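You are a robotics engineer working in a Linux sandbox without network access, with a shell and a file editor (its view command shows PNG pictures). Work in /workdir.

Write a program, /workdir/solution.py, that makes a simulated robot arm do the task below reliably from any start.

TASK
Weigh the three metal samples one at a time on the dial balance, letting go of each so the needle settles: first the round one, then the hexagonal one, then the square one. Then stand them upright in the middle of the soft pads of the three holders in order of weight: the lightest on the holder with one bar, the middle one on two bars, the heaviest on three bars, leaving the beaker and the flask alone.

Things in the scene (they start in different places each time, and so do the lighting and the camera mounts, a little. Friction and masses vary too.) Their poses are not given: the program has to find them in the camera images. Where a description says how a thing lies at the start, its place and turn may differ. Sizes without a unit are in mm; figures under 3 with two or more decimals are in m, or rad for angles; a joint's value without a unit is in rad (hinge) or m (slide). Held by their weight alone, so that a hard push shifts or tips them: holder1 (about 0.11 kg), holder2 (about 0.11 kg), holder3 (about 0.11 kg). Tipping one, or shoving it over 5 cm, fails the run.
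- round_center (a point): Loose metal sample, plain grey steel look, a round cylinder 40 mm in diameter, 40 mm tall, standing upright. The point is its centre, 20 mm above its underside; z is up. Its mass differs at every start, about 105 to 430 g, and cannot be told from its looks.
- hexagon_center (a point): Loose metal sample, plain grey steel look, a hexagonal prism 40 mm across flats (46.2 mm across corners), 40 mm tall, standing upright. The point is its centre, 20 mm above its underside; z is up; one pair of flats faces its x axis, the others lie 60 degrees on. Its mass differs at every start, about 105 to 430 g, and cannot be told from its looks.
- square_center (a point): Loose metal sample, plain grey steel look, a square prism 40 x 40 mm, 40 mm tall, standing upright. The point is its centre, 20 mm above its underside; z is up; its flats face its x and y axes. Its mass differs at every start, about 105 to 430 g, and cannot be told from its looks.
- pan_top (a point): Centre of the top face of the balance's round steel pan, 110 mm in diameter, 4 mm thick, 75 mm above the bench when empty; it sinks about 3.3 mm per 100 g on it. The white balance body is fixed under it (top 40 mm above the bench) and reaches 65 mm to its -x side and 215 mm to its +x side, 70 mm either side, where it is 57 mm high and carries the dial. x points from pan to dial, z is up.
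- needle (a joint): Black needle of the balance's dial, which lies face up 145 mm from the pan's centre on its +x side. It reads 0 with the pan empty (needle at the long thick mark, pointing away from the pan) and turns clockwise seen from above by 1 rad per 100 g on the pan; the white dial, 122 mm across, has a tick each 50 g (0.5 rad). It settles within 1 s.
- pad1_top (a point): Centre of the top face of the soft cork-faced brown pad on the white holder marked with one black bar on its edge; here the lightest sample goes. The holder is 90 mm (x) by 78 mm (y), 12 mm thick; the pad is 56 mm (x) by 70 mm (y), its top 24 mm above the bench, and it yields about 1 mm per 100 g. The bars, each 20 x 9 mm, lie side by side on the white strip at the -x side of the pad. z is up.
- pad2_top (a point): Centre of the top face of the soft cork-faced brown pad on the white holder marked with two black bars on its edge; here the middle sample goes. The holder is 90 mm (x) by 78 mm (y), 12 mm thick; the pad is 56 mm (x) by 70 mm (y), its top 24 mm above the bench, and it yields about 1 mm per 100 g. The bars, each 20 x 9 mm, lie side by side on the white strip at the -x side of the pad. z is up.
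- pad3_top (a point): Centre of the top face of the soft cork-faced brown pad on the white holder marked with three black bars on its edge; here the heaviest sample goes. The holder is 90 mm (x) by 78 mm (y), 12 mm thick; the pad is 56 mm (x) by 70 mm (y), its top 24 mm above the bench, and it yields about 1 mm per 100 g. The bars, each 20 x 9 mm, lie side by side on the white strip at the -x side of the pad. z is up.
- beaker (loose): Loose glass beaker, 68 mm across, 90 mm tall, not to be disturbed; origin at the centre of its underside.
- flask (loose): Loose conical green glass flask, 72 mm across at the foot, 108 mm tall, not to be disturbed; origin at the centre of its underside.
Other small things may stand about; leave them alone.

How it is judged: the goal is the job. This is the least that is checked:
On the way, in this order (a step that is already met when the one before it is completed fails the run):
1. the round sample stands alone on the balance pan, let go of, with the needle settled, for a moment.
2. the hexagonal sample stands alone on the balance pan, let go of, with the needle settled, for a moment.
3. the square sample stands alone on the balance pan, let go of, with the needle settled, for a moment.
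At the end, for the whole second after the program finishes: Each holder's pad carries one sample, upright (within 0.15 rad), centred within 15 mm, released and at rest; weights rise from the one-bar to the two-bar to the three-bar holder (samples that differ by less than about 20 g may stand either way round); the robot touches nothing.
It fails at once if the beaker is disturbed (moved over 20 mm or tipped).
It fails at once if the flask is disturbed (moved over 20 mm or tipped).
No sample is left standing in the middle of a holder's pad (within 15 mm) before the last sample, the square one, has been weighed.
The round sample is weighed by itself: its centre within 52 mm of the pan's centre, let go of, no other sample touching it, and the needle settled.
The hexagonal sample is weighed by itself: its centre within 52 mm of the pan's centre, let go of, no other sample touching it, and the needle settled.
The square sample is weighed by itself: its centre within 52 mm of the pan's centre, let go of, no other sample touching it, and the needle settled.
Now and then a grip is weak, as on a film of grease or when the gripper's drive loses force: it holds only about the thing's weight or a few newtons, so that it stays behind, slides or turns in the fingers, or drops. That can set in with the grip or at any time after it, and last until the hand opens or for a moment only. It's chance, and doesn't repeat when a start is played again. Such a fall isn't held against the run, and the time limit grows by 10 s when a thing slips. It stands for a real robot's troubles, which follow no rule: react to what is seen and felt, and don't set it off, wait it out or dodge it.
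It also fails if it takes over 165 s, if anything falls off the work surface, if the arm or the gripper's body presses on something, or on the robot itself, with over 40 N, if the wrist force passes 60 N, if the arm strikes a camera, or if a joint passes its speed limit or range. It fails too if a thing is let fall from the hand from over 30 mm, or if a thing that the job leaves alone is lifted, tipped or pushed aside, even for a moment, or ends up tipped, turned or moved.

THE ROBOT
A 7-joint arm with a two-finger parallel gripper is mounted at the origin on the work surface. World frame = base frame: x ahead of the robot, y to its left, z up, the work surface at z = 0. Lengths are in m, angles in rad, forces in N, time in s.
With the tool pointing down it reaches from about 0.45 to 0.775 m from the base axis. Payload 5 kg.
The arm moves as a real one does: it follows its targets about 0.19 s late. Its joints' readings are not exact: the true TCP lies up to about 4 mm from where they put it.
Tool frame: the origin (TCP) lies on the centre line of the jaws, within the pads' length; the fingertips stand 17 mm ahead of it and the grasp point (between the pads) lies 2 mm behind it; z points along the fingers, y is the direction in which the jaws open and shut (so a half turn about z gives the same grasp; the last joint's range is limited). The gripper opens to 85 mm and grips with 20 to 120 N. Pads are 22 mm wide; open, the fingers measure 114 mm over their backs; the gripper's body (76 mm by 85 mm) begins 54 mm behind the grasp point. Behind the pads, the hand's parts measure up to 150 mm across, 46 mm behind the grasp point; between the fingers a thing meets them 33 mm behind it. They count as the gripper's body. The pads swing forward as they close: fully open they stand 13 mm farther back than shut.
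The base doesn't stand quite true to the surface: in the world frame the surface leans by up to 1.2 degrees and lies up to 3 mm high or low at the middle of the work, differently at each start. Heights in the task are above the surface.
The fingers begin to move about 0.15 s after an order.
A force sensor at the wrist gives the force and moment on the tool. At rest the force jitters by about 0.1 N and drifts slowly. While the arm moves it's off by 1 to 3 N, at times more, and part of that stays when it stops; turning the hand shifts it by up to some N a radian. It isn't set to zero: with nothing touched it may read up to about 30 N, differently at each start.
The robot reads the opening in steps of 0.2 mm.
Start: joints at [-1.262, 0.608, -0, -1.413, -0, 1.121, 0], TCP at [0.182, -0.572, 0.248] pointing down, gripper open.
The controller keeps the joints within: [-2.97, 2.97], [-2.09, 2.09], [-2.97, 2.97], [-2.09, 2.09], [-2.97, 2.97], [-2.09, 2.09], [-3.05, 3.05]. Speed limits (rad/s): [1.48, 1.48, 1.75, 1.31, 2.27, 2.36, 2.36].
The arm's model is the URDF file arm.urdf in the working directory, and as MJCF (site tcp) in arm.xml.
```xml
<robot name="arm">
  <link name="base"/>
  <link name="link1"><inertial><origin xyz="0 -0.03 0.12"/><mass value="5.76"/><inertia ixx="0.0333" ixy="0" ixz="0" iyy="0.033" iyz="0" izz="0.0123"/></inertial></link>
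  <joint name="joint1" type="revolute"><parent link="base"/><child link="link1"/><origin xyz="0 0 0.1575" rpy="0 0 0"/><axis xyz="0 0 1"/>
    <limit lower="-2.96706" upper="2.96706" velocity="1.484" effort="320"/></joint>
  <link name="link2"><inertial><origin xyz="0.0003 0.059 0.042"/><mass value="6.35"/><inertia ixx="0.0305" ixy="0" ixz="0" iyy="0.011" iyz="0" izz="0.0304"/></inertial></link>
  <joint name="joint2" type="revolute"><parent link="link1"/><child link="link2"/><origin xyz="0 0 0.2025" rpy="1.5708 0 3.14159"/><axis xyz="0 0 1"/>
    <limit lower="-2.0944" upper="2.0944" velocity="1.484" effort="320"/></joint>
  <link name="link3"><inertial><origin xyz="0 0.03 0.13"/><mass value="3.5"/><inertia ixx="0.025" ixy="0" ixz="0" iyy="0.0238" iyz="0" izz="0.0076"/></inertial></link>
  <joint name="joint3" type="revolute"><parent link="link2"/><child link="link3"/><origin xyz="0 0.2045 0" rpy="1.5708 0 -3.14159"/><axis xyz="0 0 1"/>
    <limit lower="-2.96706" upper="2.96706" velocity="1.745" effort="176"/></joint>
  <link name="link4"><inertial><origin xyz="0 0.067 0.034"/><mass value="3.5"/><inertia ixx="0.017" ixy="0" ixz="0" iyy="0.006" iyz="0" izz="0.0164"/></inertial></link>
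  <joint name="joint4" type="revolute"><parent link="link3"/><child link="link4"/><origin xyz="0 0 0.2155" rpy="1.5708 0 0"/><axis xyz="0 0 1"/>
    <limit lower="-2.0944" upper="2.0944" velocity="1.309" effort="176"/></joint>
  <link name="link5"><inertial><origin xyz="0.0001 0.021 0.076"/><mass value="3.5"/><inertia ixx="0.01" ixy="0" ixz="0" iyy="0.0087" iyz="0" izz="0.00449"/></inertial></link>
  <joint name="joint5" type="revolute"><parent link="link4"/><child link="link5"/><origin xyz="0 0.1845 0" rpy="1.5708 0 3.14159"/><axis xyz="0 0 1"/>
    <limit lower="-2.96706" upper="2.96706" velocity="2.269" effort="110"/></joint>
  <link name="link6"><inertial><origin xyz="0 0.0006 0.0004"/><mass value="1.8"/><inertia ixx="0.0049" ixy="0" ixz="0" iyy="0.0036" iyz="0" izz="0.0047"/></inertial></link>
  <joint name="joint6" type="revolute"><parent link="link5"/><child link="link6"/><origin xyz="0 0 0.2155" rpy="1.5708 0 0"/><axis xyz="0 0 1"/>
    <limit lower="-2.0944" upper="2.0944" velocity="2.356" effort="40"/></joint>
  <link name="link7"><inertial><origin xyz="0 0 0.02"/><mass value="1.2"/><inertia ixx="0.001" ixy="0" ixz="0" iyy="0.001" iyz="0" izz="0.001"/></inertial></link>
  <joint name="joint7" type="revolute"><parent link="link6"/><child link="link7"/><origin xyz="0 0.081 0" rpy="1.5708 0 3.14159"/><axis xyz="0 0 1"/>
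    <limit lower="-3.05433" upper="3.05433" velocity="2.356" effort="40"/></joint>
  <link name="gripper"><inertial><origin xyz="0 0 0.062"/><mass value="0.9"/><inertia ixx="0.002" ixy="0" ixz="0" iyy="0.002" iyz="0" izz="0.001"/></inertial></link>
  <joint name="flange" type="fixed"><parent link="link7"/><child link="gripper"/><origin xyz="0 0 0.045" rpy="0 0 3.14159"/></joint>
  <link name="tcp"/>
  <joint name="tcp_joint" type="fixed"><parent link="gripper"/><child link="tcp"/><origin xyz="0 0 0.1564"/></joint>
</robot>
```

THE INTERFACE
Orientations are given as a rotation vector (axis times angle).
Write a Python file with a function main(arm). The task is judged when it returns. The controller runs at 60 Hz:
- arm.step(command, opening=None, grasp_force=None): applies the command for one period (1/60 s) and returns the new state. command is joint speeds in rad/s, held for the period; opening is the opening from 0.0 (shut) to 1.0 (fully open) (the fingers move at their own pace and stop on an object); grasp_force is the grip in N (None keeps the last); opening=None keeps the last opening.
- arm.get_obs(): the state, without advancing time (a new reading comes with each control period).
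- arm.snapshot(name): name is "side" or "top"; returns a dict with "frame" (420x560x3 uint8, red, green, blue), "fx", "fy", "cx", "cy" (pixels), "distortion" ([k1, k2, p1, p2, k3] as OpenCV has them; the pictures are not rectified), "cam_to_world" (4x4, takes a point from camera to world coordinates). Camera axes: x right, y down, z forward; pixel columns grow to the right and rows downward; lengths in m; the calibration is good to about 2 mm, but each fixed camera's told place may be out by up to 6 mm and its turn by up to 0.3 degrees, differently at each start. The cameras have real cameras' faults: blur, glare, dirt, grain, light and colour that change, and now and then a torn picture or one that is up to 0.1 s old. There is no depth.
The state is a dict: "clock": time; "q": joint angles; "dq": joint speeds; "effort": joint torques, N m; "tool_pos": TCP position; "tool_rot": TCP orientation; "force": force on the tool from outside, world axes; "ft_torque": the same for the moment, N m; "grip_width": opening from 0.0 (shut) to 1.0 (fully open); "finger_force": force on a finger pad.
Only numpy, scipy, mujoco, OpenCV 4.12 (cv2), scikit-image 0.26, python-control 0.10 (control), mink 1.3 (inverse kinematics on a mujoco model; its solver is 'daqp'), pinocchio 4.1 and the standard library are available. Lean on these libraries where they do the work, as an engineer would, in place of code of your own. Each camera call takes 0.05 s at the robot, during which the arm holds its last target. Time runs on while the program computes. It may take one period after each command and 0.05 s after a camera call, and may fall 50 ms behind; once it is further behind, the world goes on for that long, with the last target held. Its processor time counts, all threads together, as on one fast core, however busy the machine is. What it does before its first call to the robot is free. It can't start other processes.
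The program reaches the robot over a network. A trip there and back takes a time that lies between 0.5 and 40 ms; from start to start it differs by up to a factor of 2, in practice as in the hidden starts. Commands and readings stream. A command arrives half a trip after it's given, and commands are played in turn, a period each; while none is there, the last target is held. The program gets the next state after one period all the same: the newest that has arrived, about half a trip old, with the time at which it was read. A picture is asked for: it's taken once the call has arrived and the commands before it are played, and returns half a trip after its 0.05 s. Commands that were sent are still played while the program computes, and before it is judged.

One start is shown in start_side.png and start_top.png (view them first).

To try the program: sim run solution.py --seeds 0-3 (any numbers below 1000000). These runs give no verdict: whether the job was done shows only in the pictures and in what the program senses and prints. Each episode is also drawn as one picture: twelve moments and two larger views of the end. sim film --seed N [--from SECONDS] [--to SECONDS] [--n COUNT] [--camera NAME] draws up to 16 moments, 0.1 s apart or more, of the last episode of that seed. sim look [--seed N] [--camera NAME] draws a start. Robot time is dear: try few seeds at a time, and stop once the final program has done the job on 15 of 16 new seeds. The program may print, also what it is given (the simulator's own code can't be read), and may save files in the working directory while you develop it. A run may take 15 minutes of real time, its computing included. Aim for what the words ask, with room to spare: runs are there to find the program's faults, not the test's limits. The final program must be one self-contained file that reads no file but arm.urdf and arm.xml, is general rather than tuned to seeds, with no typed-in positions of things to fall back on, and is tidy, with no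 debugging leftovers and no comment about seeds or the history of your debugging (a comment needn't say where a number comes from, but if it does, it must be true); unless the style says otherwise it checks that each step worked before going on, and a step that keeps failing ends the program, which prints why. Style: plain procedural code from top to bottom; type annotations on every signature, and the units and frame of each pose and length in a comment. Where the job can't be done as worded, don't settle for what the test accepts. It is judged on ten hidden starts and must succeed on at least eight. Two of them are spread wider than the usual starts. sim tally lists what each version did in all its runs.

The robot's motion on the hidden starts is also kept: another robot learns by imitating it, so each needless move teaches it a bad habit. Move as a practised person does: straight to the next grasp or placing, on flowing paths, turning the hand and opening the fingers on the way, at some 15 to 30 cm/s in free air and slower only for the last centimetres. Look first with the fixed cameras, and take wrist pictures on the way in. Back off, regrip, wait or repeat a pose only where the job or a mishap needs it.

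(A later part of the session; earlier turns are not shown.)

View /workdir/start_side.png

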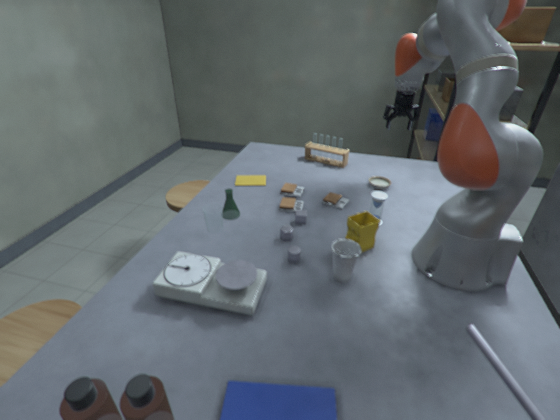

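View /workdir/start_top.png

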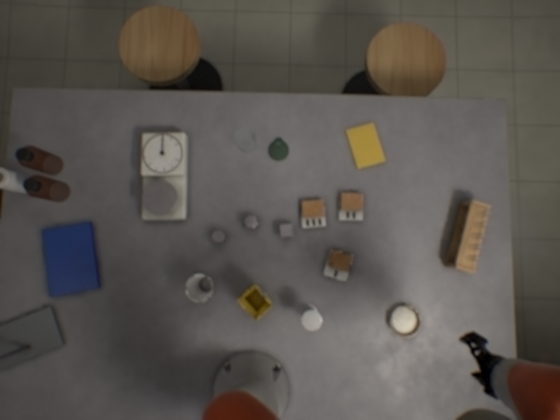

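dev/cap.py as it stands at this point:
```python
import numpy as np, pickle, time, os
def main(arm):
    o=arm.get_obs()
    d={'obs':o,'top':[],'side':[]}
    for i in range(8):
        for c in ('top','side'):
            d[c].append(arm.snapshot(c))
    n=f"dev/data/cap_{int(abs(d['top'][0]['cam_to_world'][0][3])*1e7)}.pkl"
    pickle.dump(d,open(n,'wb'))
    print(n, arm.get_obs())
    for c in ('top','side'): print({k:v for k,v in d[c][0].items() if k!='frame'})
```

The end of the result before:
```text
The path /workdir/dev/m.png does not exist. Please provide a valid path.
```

```bash
cd /workdir; ls pics; sim look --seed 0 --camera top; for s in $(seq 12 24); do sim look --seed $s --camera top >/dev/null; cp pics/look_$s.png dev/looks/top_$s.png; done
python -c "
import cv2,numpy as np
for k in (0,1):
  ims=[cv2.resize(cv2.imread(f'dev/looks/top_{s}.png')[90:370,110:420],None,fx=1.6,fy=1.6,interpolation=cv2.INTER_CUBIC) for s in range(1+12*k,13+12*k)]
  cv2.imwrite(f'dev/m{k}.png',np.vstack([np.hstack(ims[i:i+4]) for i in (0,4,8)]))"
```

View /workdir/dev/m0.png

View /workdir/dev/m1.png

```text
look_1.png
look_10.png
look_11.png
look_12.png
look_13.png
look_14.png
look_2.png
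look_3.png
look_4.png
look_5.png
look_6.png
look_7.png
look_8.png
look_9.png
picture: /workdir/pics/look_15.png
```

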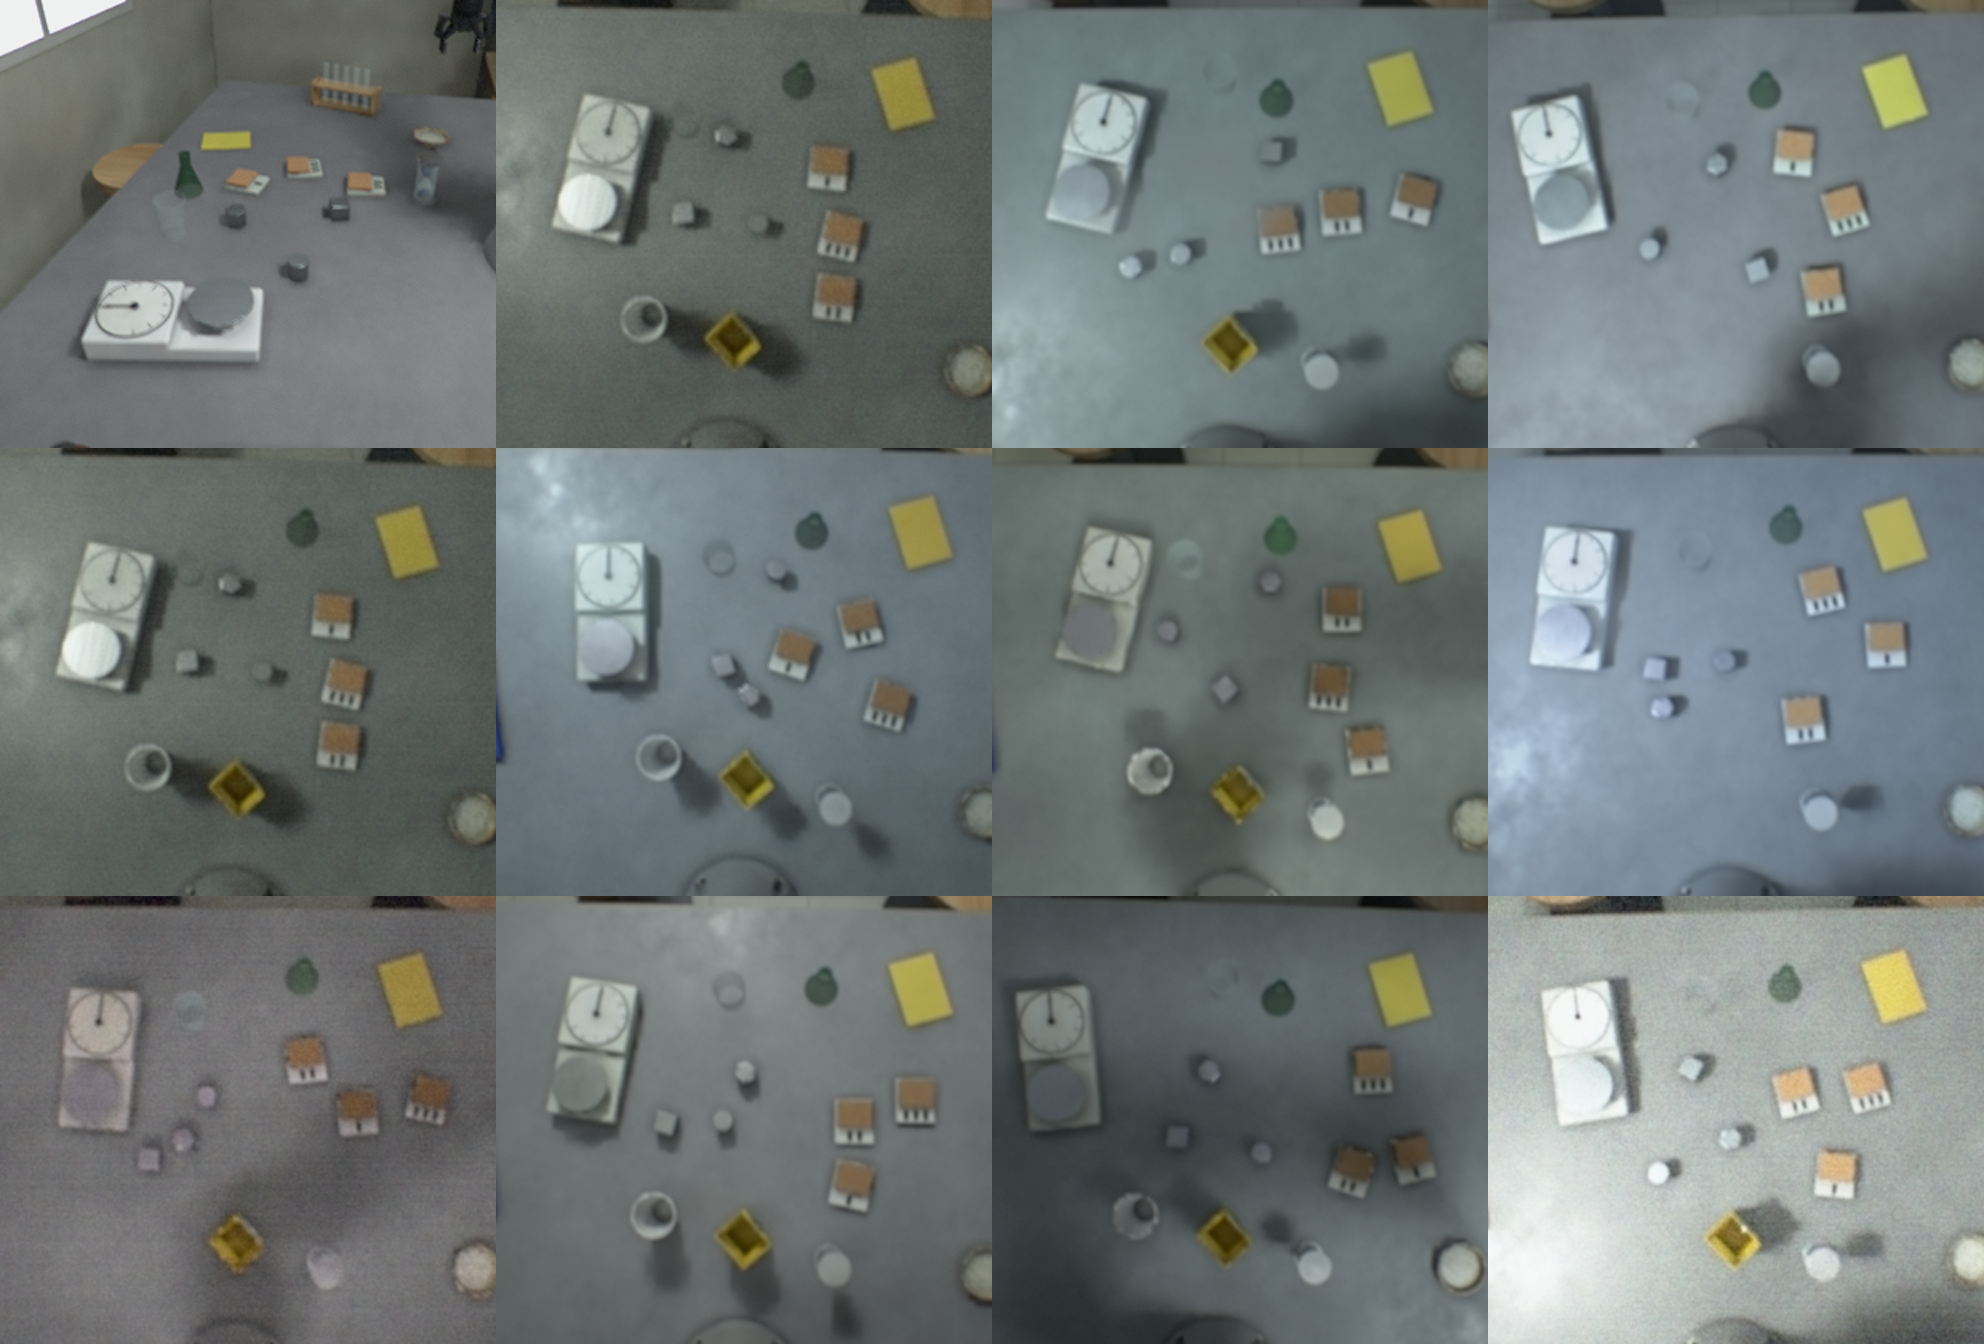

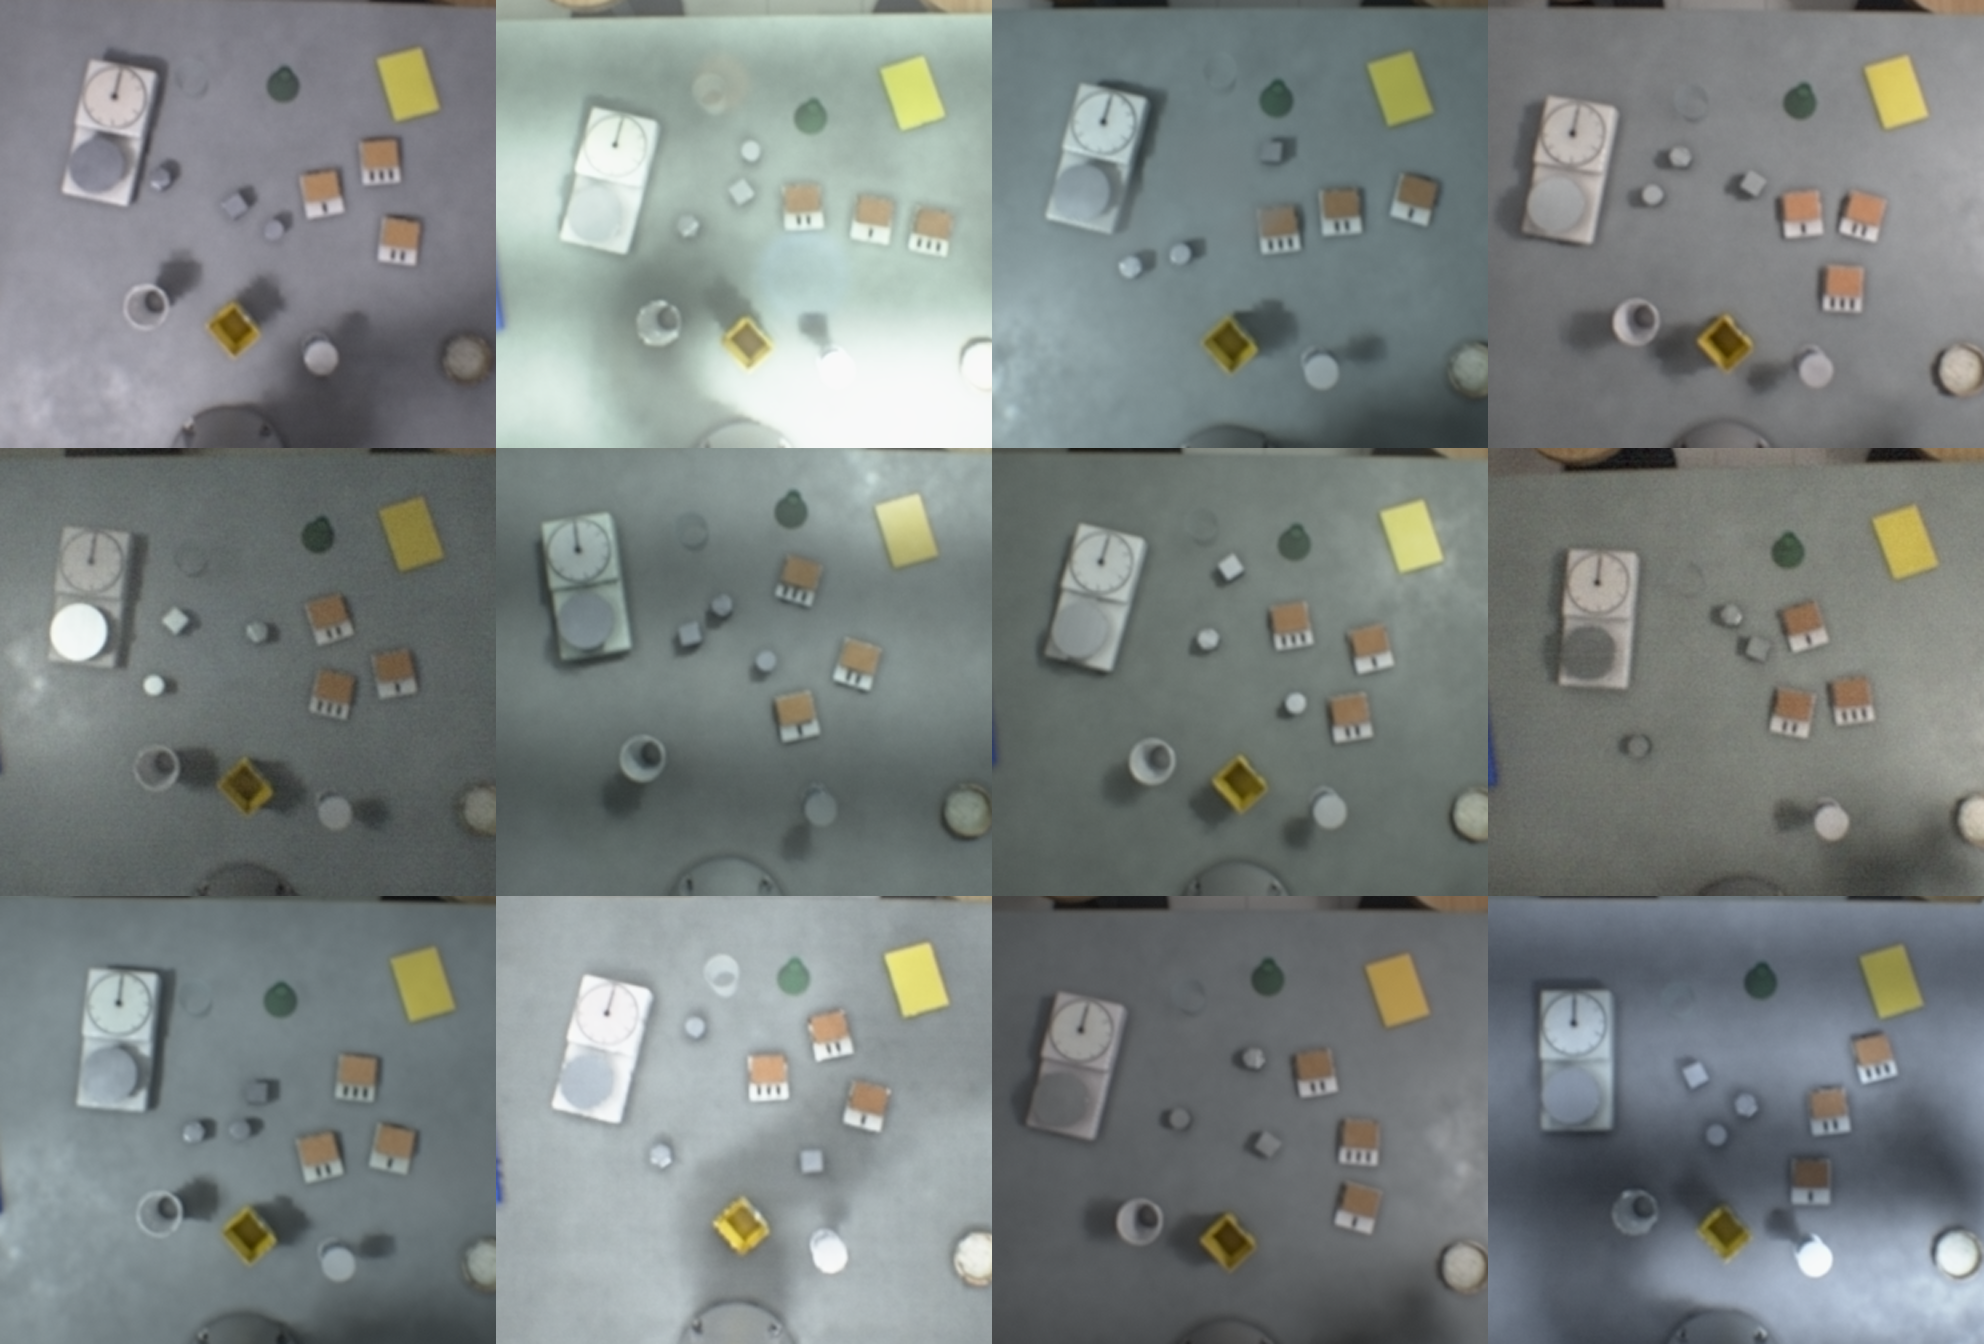

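```bash
cd /workdir; cat > dev/runcap.sh <<'E'
#!/bin/bash
sim run dev/cap.py --seeds $1 > dev/cap.log
python - <<'P'
import re,os
t=open('dev/cap.log').read()
for s,n in re.findall(r'seed (\d+):.*?(dev/data/cap_\d+\.pkl)',t,re.S): os.rename(n,f'dev/data/s{s}.pkl')
P
E
chmod +x dev/runcap.sh; cd dev/data; mv cap_4451532.pkl s0.pkl; mv cap_4475841.pkl s1.pkl; mv cap_4343232.pkl s2.pkl; cd ../..; sed -i 's/print(n, arm.get_obs())/print(n)/; /for c in .*print/d' dev/cap.py; dev/runcap.sh 3-23; ls dev/data
python -c "
import pickle,cv2,numpy as np
rows=[]
for s in range(3):
  d=pickle.load(open(f'dev/data/s{s}.pkl','rb'))
  t=np.mean([f['frame'] for f in d['top']],0)[140:300,130:380]; u=np.mean([f['frame'] for f in d['side']],0)[170:330,130:380]
  rows.append(np.hstack([t,u]))
cv2.imwrite('dev/m.png',cv2.resize(np.vstack(rows)[...,::-1].astype(np.uint8),None,fx=3.6,fy=3.6,interpolation=cv2.INTER_CUBIC))"
```

View /workdir/dev/m.png

```text
s0.pkl
s1.pkl
s10.pkl
s11.pkl
s12.pkl
s13.pkl
s14.pkl
s15.pkl
s16.pkl
s17.pkl
s18.pkl
s19.pkl
s2.pkl
s20.pkl
s21.pkl
s22.pkl
s23.pkl
s3.pkl
s4.pkl
s5.pkl
s6.pkl
s7.pkl
s8.pkl
s9.pkl
```

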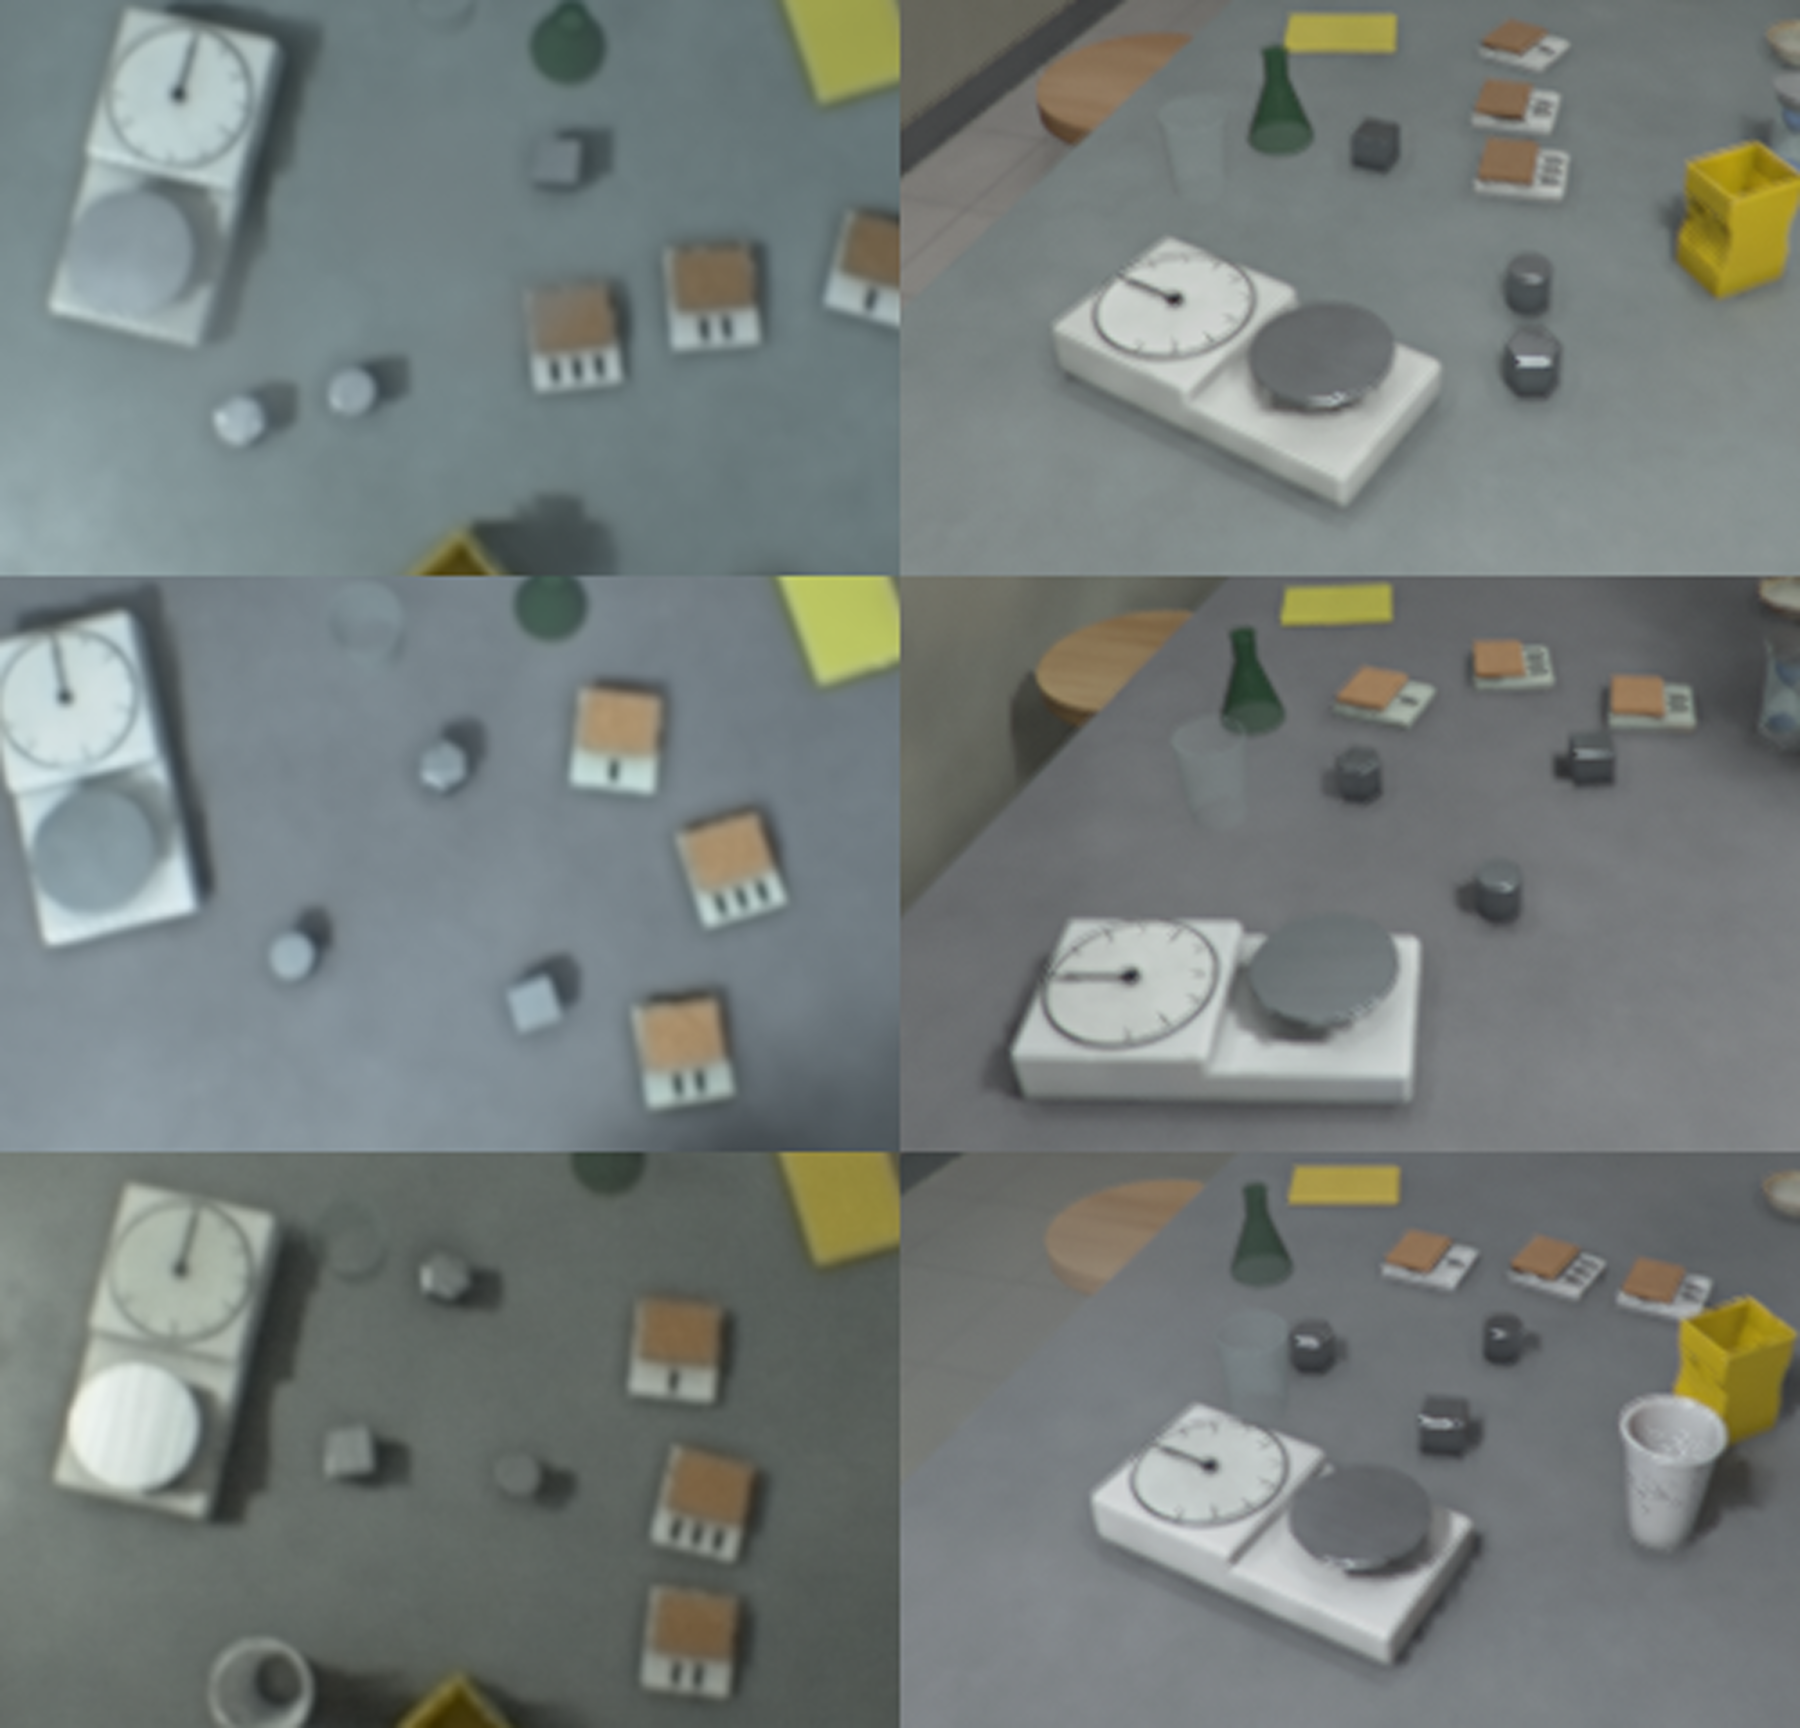

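```bash
cd /workdir; cat > dev/v1.py <<'E'
import pickle,cv2,numpy as np
T=[]
for s in range(24):
  d=pickle.load(open(f'dev/data/s{s}.pkl','rb'))
  r=[]
  for c,sl in (('top',np.s_[110:330,130:370]),('side',np.s_[130:350,150:390])):
    F=np.array([f['frame'] for f in d[c]],float)
    m=F.mean(0); g=m.mean(2); bg=cv2.GaussianBlur(cv2.medianBlur(g.astype(np.uint8),41).astype(float),(0,0),3)
    r.append(np.clip(128+500*np.log((g+5)/(bg+5)),0,255)[sl])
    sh=[cv2.phaseCorrelate(f.mean(2),g)[0] for f in F]
    print(s,c,np.round(F.mean((1,2,3))),np.round((F-m).std((1,2,3)),1),np.round(np.std(sh,0),2))
  T.append(np.hstack(r))
cv2.imwrite('dev/m.png',np.vstack([np.hstack(T[i:i+4]) for i in range(0,24,4)]))
E
python dev/v1.py
```

View /workdir/dev/m.png

```text
0 top [106. 106. 106. 106. 106. 106. 106. 107.] [0.5 0.5 0.5 0.5 0.5 0.5 0.5 0.5] [0.01 0.01]
0 side [116. 116. 116. 116. 116. 116. 116. 116.] [1. 1. 1. 1. 1. 1. 1. 1.] [0.   0.01]
1 top [111. 111. 111. 112. 111. 110. 111. 111.] [0.5 0.5 0.5 0.5 0.5 0.5 0.5 0.5] [0.   0.01]
1 side [121. 120. 121. 120. 121. 121. 120. 121.] [2.3 2.1 2.3 2.  2.4 1.9 2.9 1.9] [0.   0.01]
2 top [89. 89. 89. 89. 89. 89. 89. 89.] [2.4 3.1 2.4 2.8 2.4 2.6 2.5 2.7] [0.01 0.01]
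2 side [111. 111. 111. 111. 111. 111. 111. 111.] [1.1 1.1 1.1 1.1 1.1 1.1 1.1 1.1] [0.   0.01]
3 top [100. 101. 101. 101. 101. 101. 101. 101.] [0.7 0.8 0.7 0.8 0.7 0.8 0.7 0.8] [0.01 0.  ]
3 side [107. 107. 107. 107. 107. 107. 107. 107.] [1.6 1.5 1.5 1.5 1.5 1.6 1.5 1.6] [0. 0.]
4 top [97. 97. 97. 97. 98. 97. 98. 97.] [2.6 4.4 2.7 3.6 2.9 3.5 3.  3.3] [0.01 0.  ]
4 side [102. 101. 102. 101. 102. 101. 102. 101.] [8.3 8.2 8.3 8.2 8.3 8.2 8.4 8.2] [0.01 0.01]
5 top [121. 121. 121. 121. 121. 121. 121. 121.] [0.5 0.5 0.5 0.5 0.5 0.5 0.5 0.5] [0. 0.]
5 side [162. 162. 162. 162. 162. 162. 162. 162.] [2.3 2.3 2.3 2.3 2.3 2.3 2.3 2.3] [0. 0.]
6 top [93. 93. 92. 93. 92. 93. 92. 93.] [3.3 4.2 3.3 3.8 3.4 3.8 3.6 3.6] [0.01 0.  ]
6 side [69. 68. 69. 68. 69. 68. 71. 68.] [3.4 3.2 3.6 3.1 3.7 3.  4.4 2.9] [0.01 0.01]
7 top [102. 101. 101. 101. 101. 101. 102. 101.] [0.6 0.8 0.6 0.7 0.6 0.7 0.7 0.7] [0.   0.01]
7 side [132. 132. 133. 132. 133. 132. 134. 132.] [2.5 2.3 2.6 2.2 2.6 2.2 3.1 2.1] [0.01 0.01]
8 top [76. 75. 76. 75. 76. 76. 75. 75.] [3.2 5.5 3.3 4.3 3.4 4.2 3.6 4. ] [0.01 0.  ]
8 side [124. 124. 124. 124. 124. 124. 124. 124.] [1.3 1.3 1.3 1.3 1.3 1.3 1.3 1.3] [0. 0.]
9 top [155. 155. 154. 155. 155. 156. 155. 155.] [3.5 3.5 3.5 3.6 3.5 3.6 3.6 3.5] [0.01 0.01]
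9 side [118. 119. 118. 118. 119. 118. 118. 119.] [1.4 1.3 1.4 1.4 1.4 1.4 1.4 1.4] [0.01 0.01]
10 top [113. 113. 113. 113. 114. 113. 113. 114.] [0.7 0.7 0.7 0.7 0.7 0.7 0.7 0.7] [0.01 0.01]
10 side [108. 108. 104. 110. 108. 104. 109. 108.] [4.5 4.4 6.6 6.5 4.6 6.7 6.  5.1] [0.   0.01]
11 top [175. 180. 178. 176. 179. 176. 180. 177.] [16.7 20.6 16.7 17.4 17.1 17.1 20.7 16.2] [0.01 0.01]
11 side [149. 153. 160. 147. 155. 158. 147. 157.] [19.2 18.9 20.3 18.4 19.1 20.7 17.9 19.1] [0.01 0.03]
12 top [116. 116. 116. 116. 116. 116. 116. 116.] [0.8 0.7 0.8 0.8 0.7 0.8 0.8 0.8] [0.01 0.01]
12 side [96. 96. 86. 96. 94. 88. 96. 96.] [5.  5.5 8.5 6.1 6.  8.6 5.4 4.9] [0.01 0.01]
13 top [86. 86. 86. 86. 86. 86. 86. 86.] [1.9 1.9 1.9 1.9 1.9 1.9 1.9 1.9] [0.01 0.01]
13 side [101. 101. 101. 101. 101. 101. 101. 101.] [1.1 1.1 1.1 1.1 1.1 1.1 1.1 1.1] [0.01 0.  ]
14 top [102. 103. 101. 101. 102. 101. 102. 101.] [ 7.8 13.6  8.2 10.9  8.7 10.5  9.1 10.1] [0.01 0.01]
14 side [112. 112. 112. 112. 112. 112. 112. 112.] [1.9 1.9 1.9 1.8 1.9 1.8 2.  1.8] [0. 0.]
15 top [102. 102. 102. 102. 102. 102. 102. 102.] [0.7 0.7 0.6 0.7 0.7 0.7 0.7 0.7] [0.01 0.  ]
15 side [105. 105. 106. 106. 105. 106. 105. 105.] [1.8 2.1 2.  1.9 1.9 2.1 1.9 1.9] [0.01 0.  ]
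16 top [107. 108. 108. 108. 108. 108. 108. 108.] [1.9 1.9 1.9 1.9 1.9 1.9 1.9 1.9] [0.01 0.01]
16 side [110. 110. 110. 110. 110. 110. 110. 110.] [1.8 1.8 1.8 1.8 1.8 1.8 1.8 1.8] [0.01 0.  ]
17 top [108. 107. 107. 108. 107. 107. 108. 107.] [2.7 3.1 3.9 2.5 3.4 3.7 2.5 2.6] [0. 0.]
17 side [115. 115. 114. 115. 115. 114. 115. 114.] [5.5 5.5 5.7 5.7 5.6 5.7 5.6 5.6] [0.01 0.  ]
18 top [156. 157. 157. 156. 156. 156. 156. 157.] [0.9 0.9 0.9 0.9 0.9 0.9 0.9 0.9] [0.01 0.  ]
18 side [157. 157. 157. 157. 157. 157. 157. 157.] [2.4 2.4 2.4 2.4 2.4 2.4 2.4 2.4] [0.01 0.  ]
19 top [90. 90. 90. 90. 90. 90. 90. 90.] [0.5 0.5 0.5 0.5 0.5 0.5 0.5 0.5] [0. 0.]
19 side [105. 105. 105. 105. 105. 105. 105. 105.] [1.1 1.1 1.1 1.1 1.1 1.1 1.1 1.1] [0. 0.]
20 top [108. 112. 110. 108. 109. 113. 108. 110.] [14.9 18.6 21.2 13.9 13.6 21.8 18.5 14.4] [0.01 0.02]
20 side [108. 108. 108. 108. 108. 108. 108. 108.] [1.1 1.1 1.1 1.1 1.1 1.1 1.1 1.1] [0.   0.01]
21 top [92. 92. 92. 92. 92. 92. 92. 92.] [0.7 1.  0.8 0.9 0.8 0.9 0.8 0.8] [0. 0.]
21 side [92. 92. 92. 93. 92. 92. 93. 92.] [5.6 5.6 5.6 5.6 5.6 5.6 5.6 5.6] [0.01 0.01]
22 top [102. 105. 102. 102. 102. 102. 105. 102.] [11.2 14.3 11.3 11.5 11.5 11.3 14.3 11. ] [0.   0.01]
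22 side [113. 114. 114. 113. 114. 113. 114. 114.] [1.3 1.2 1.3 1.2 1.2 1.3 1.2 1.3] [0.01 0.  ]
23 top [89. 89. 89. 89. 89. 89. 89. 89.] [0.5 0.5 0.5 0.5 0.5 0.5 0.5 0.5] [0.01 0.01]
23 side [110. 110. 110. 110. 110. 110. 111. 110.] [2.3 2.2 2.3 2.2 2.3 2.2 2.5 2.2] [0. 0.]
[ WARN:0@6.883] global loadsave.cpp:1063 imwrite_ Unsupported depth image for selected encoder is fallbacked to CV_8U.
```

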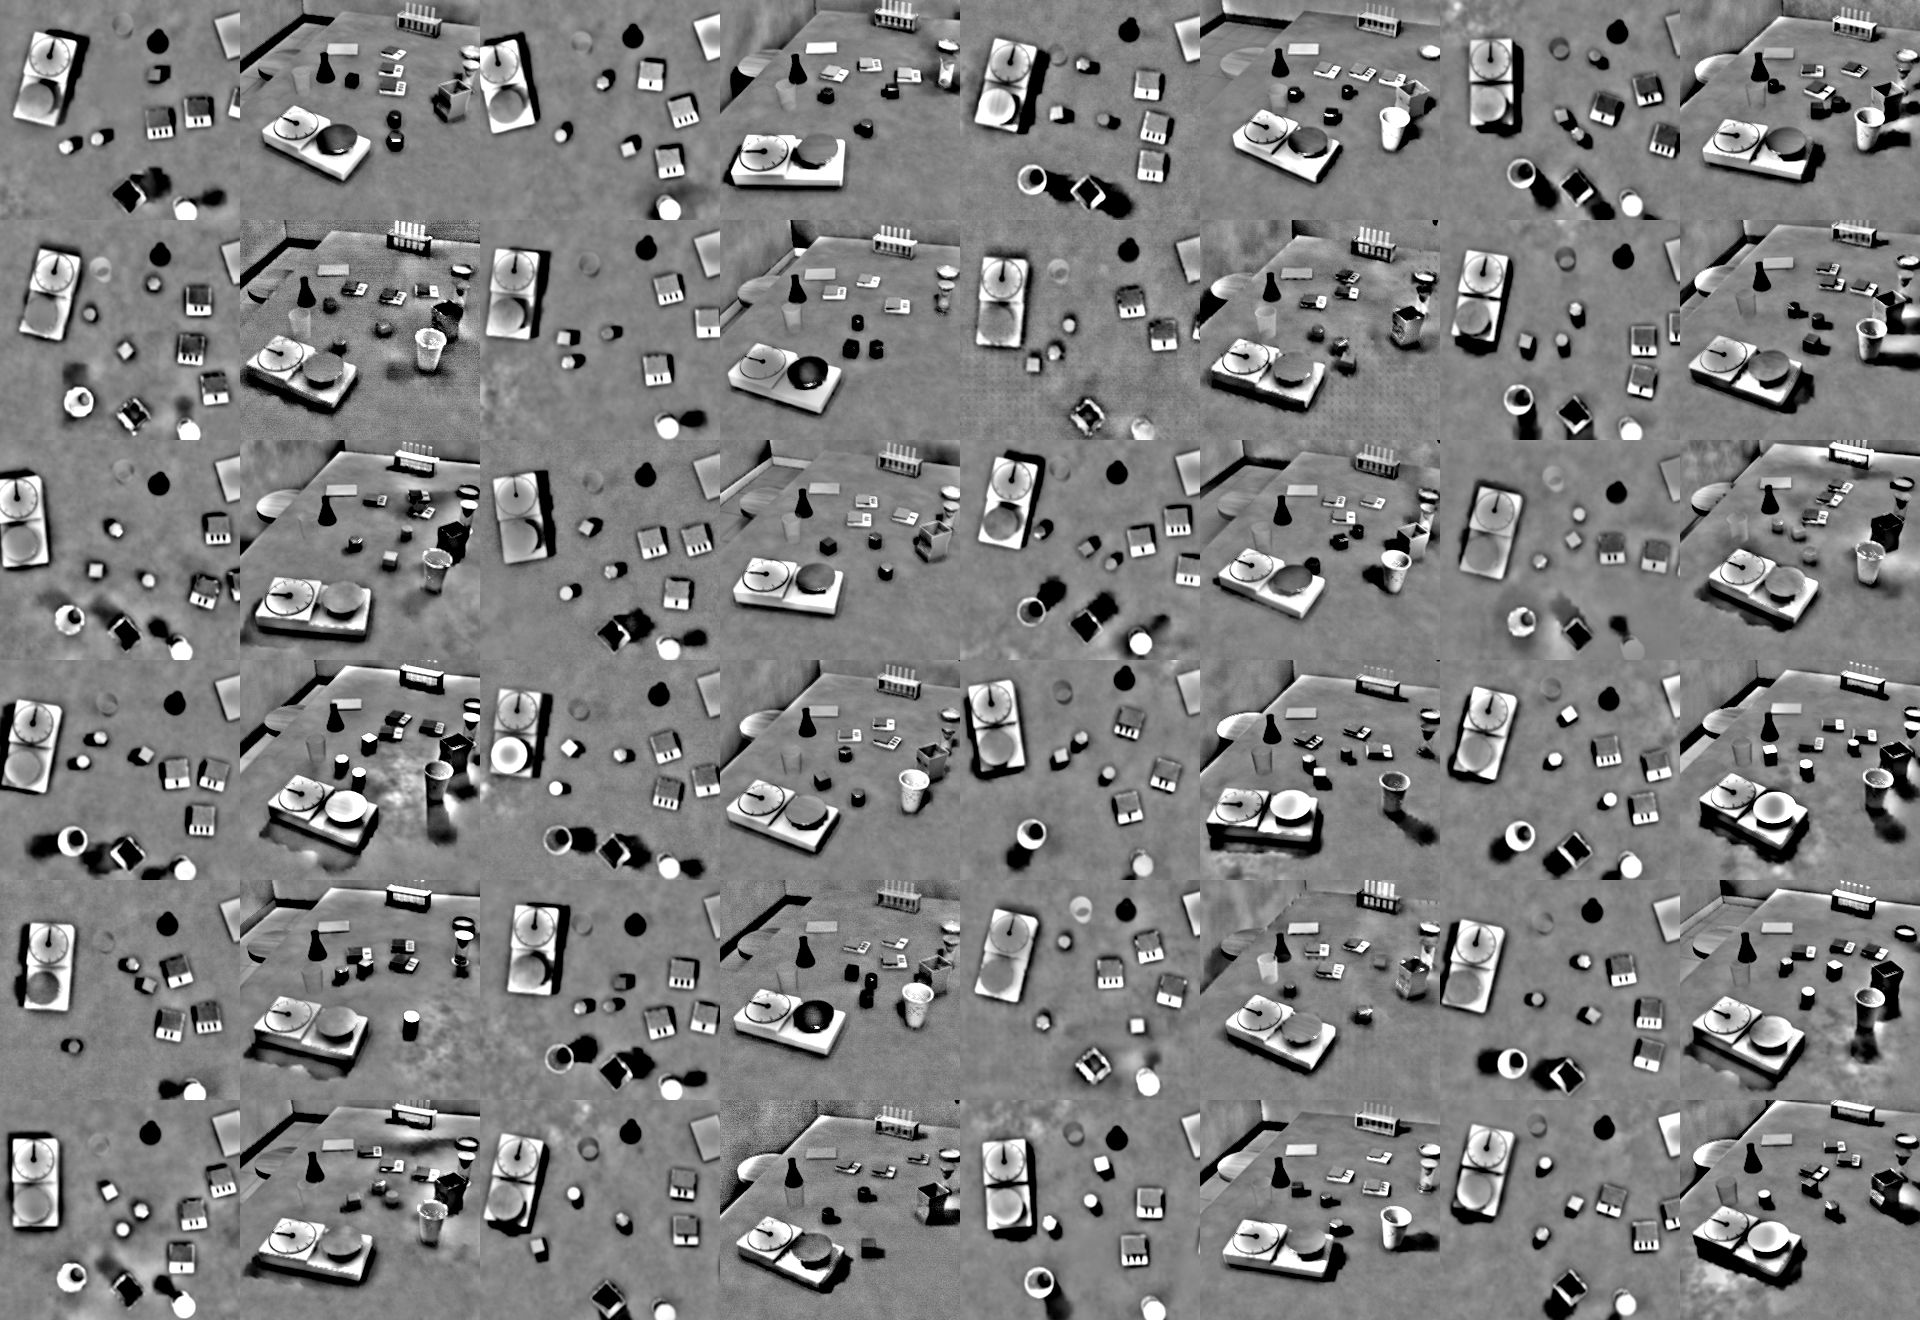

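```bash
cd /workdir; cat > dev/p0.py <<'E'
import pickle,cv2,numpy as np
def mkview(shots):
    s=shots[0]; F=np.array([f['frame'] for f in shots],np.float32)
    T=np.asarray(s['cam_to_world'])
    return dict(rgb=F.mean(0),f=np.array([s['fx'],s['fy']]),c=np.array([s['cx'],s['cy']]),dist=np.asarray(s['distortion']),R=T[:3,:3],t=T[:3,3])
def load(s):
    d=pickle.load(open(f'dev/data/s{s}.pkl','rb')); return {c:mkview(d[c]) for c in('top','side')}
def project(v,P):
    p=(P-v['t'])@v['R']; x=p[...,0]/p[...,2]; y=p[...,1]/p[...,2]; k1,k2,p1,p2,k3=v['dist']; r=x*x+y*y; g=1+r*(k1+r*(k2+r*k3))
    return np.stack([x*g+2*p1*x*y+p2*(r+2*x*x),y*g+p1*(r+2*y*y)+2*p2*x*y],-1)*v['f']+v['c']
def grid(c,hx,hy,res,yaw=0):
    a,b=np.meshgrid(np.arange(-hx,hx+1e-9,res),np.arange(-hy,hy+1e-9,res),indexing='ij')
    return np.stack([c[0]+a*np.cos(yaw)-b*np.sin(yaw),c[1]+a*np.sin(yaw)+b*np.cos(yaw),a*0+c[2]],-1)
def samp(v,P):
    return cv2.remap(v['rgb'],project(v,P).astype(np.float32),None,cv2.INTER_CUBIC,borderMode=cv2.BORDER_REPLICATE)
if __name__=='__main__':
  rows=[]
  for s in (0,3,12):
    V=load(s); rows.append(np.hstack([samp(V[c],grid((.62,0.0,z),.3,.42,.001,np.pi)) for c,z in (('top',.012),('side',.058))]))
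  cv2.imwrite('dev/m.png',np.clip(np.vstack(rows)[...,::-1],0,255).astype(np.uint8))
E
python dev/p0.py
```

View /workdir/dev/m.png

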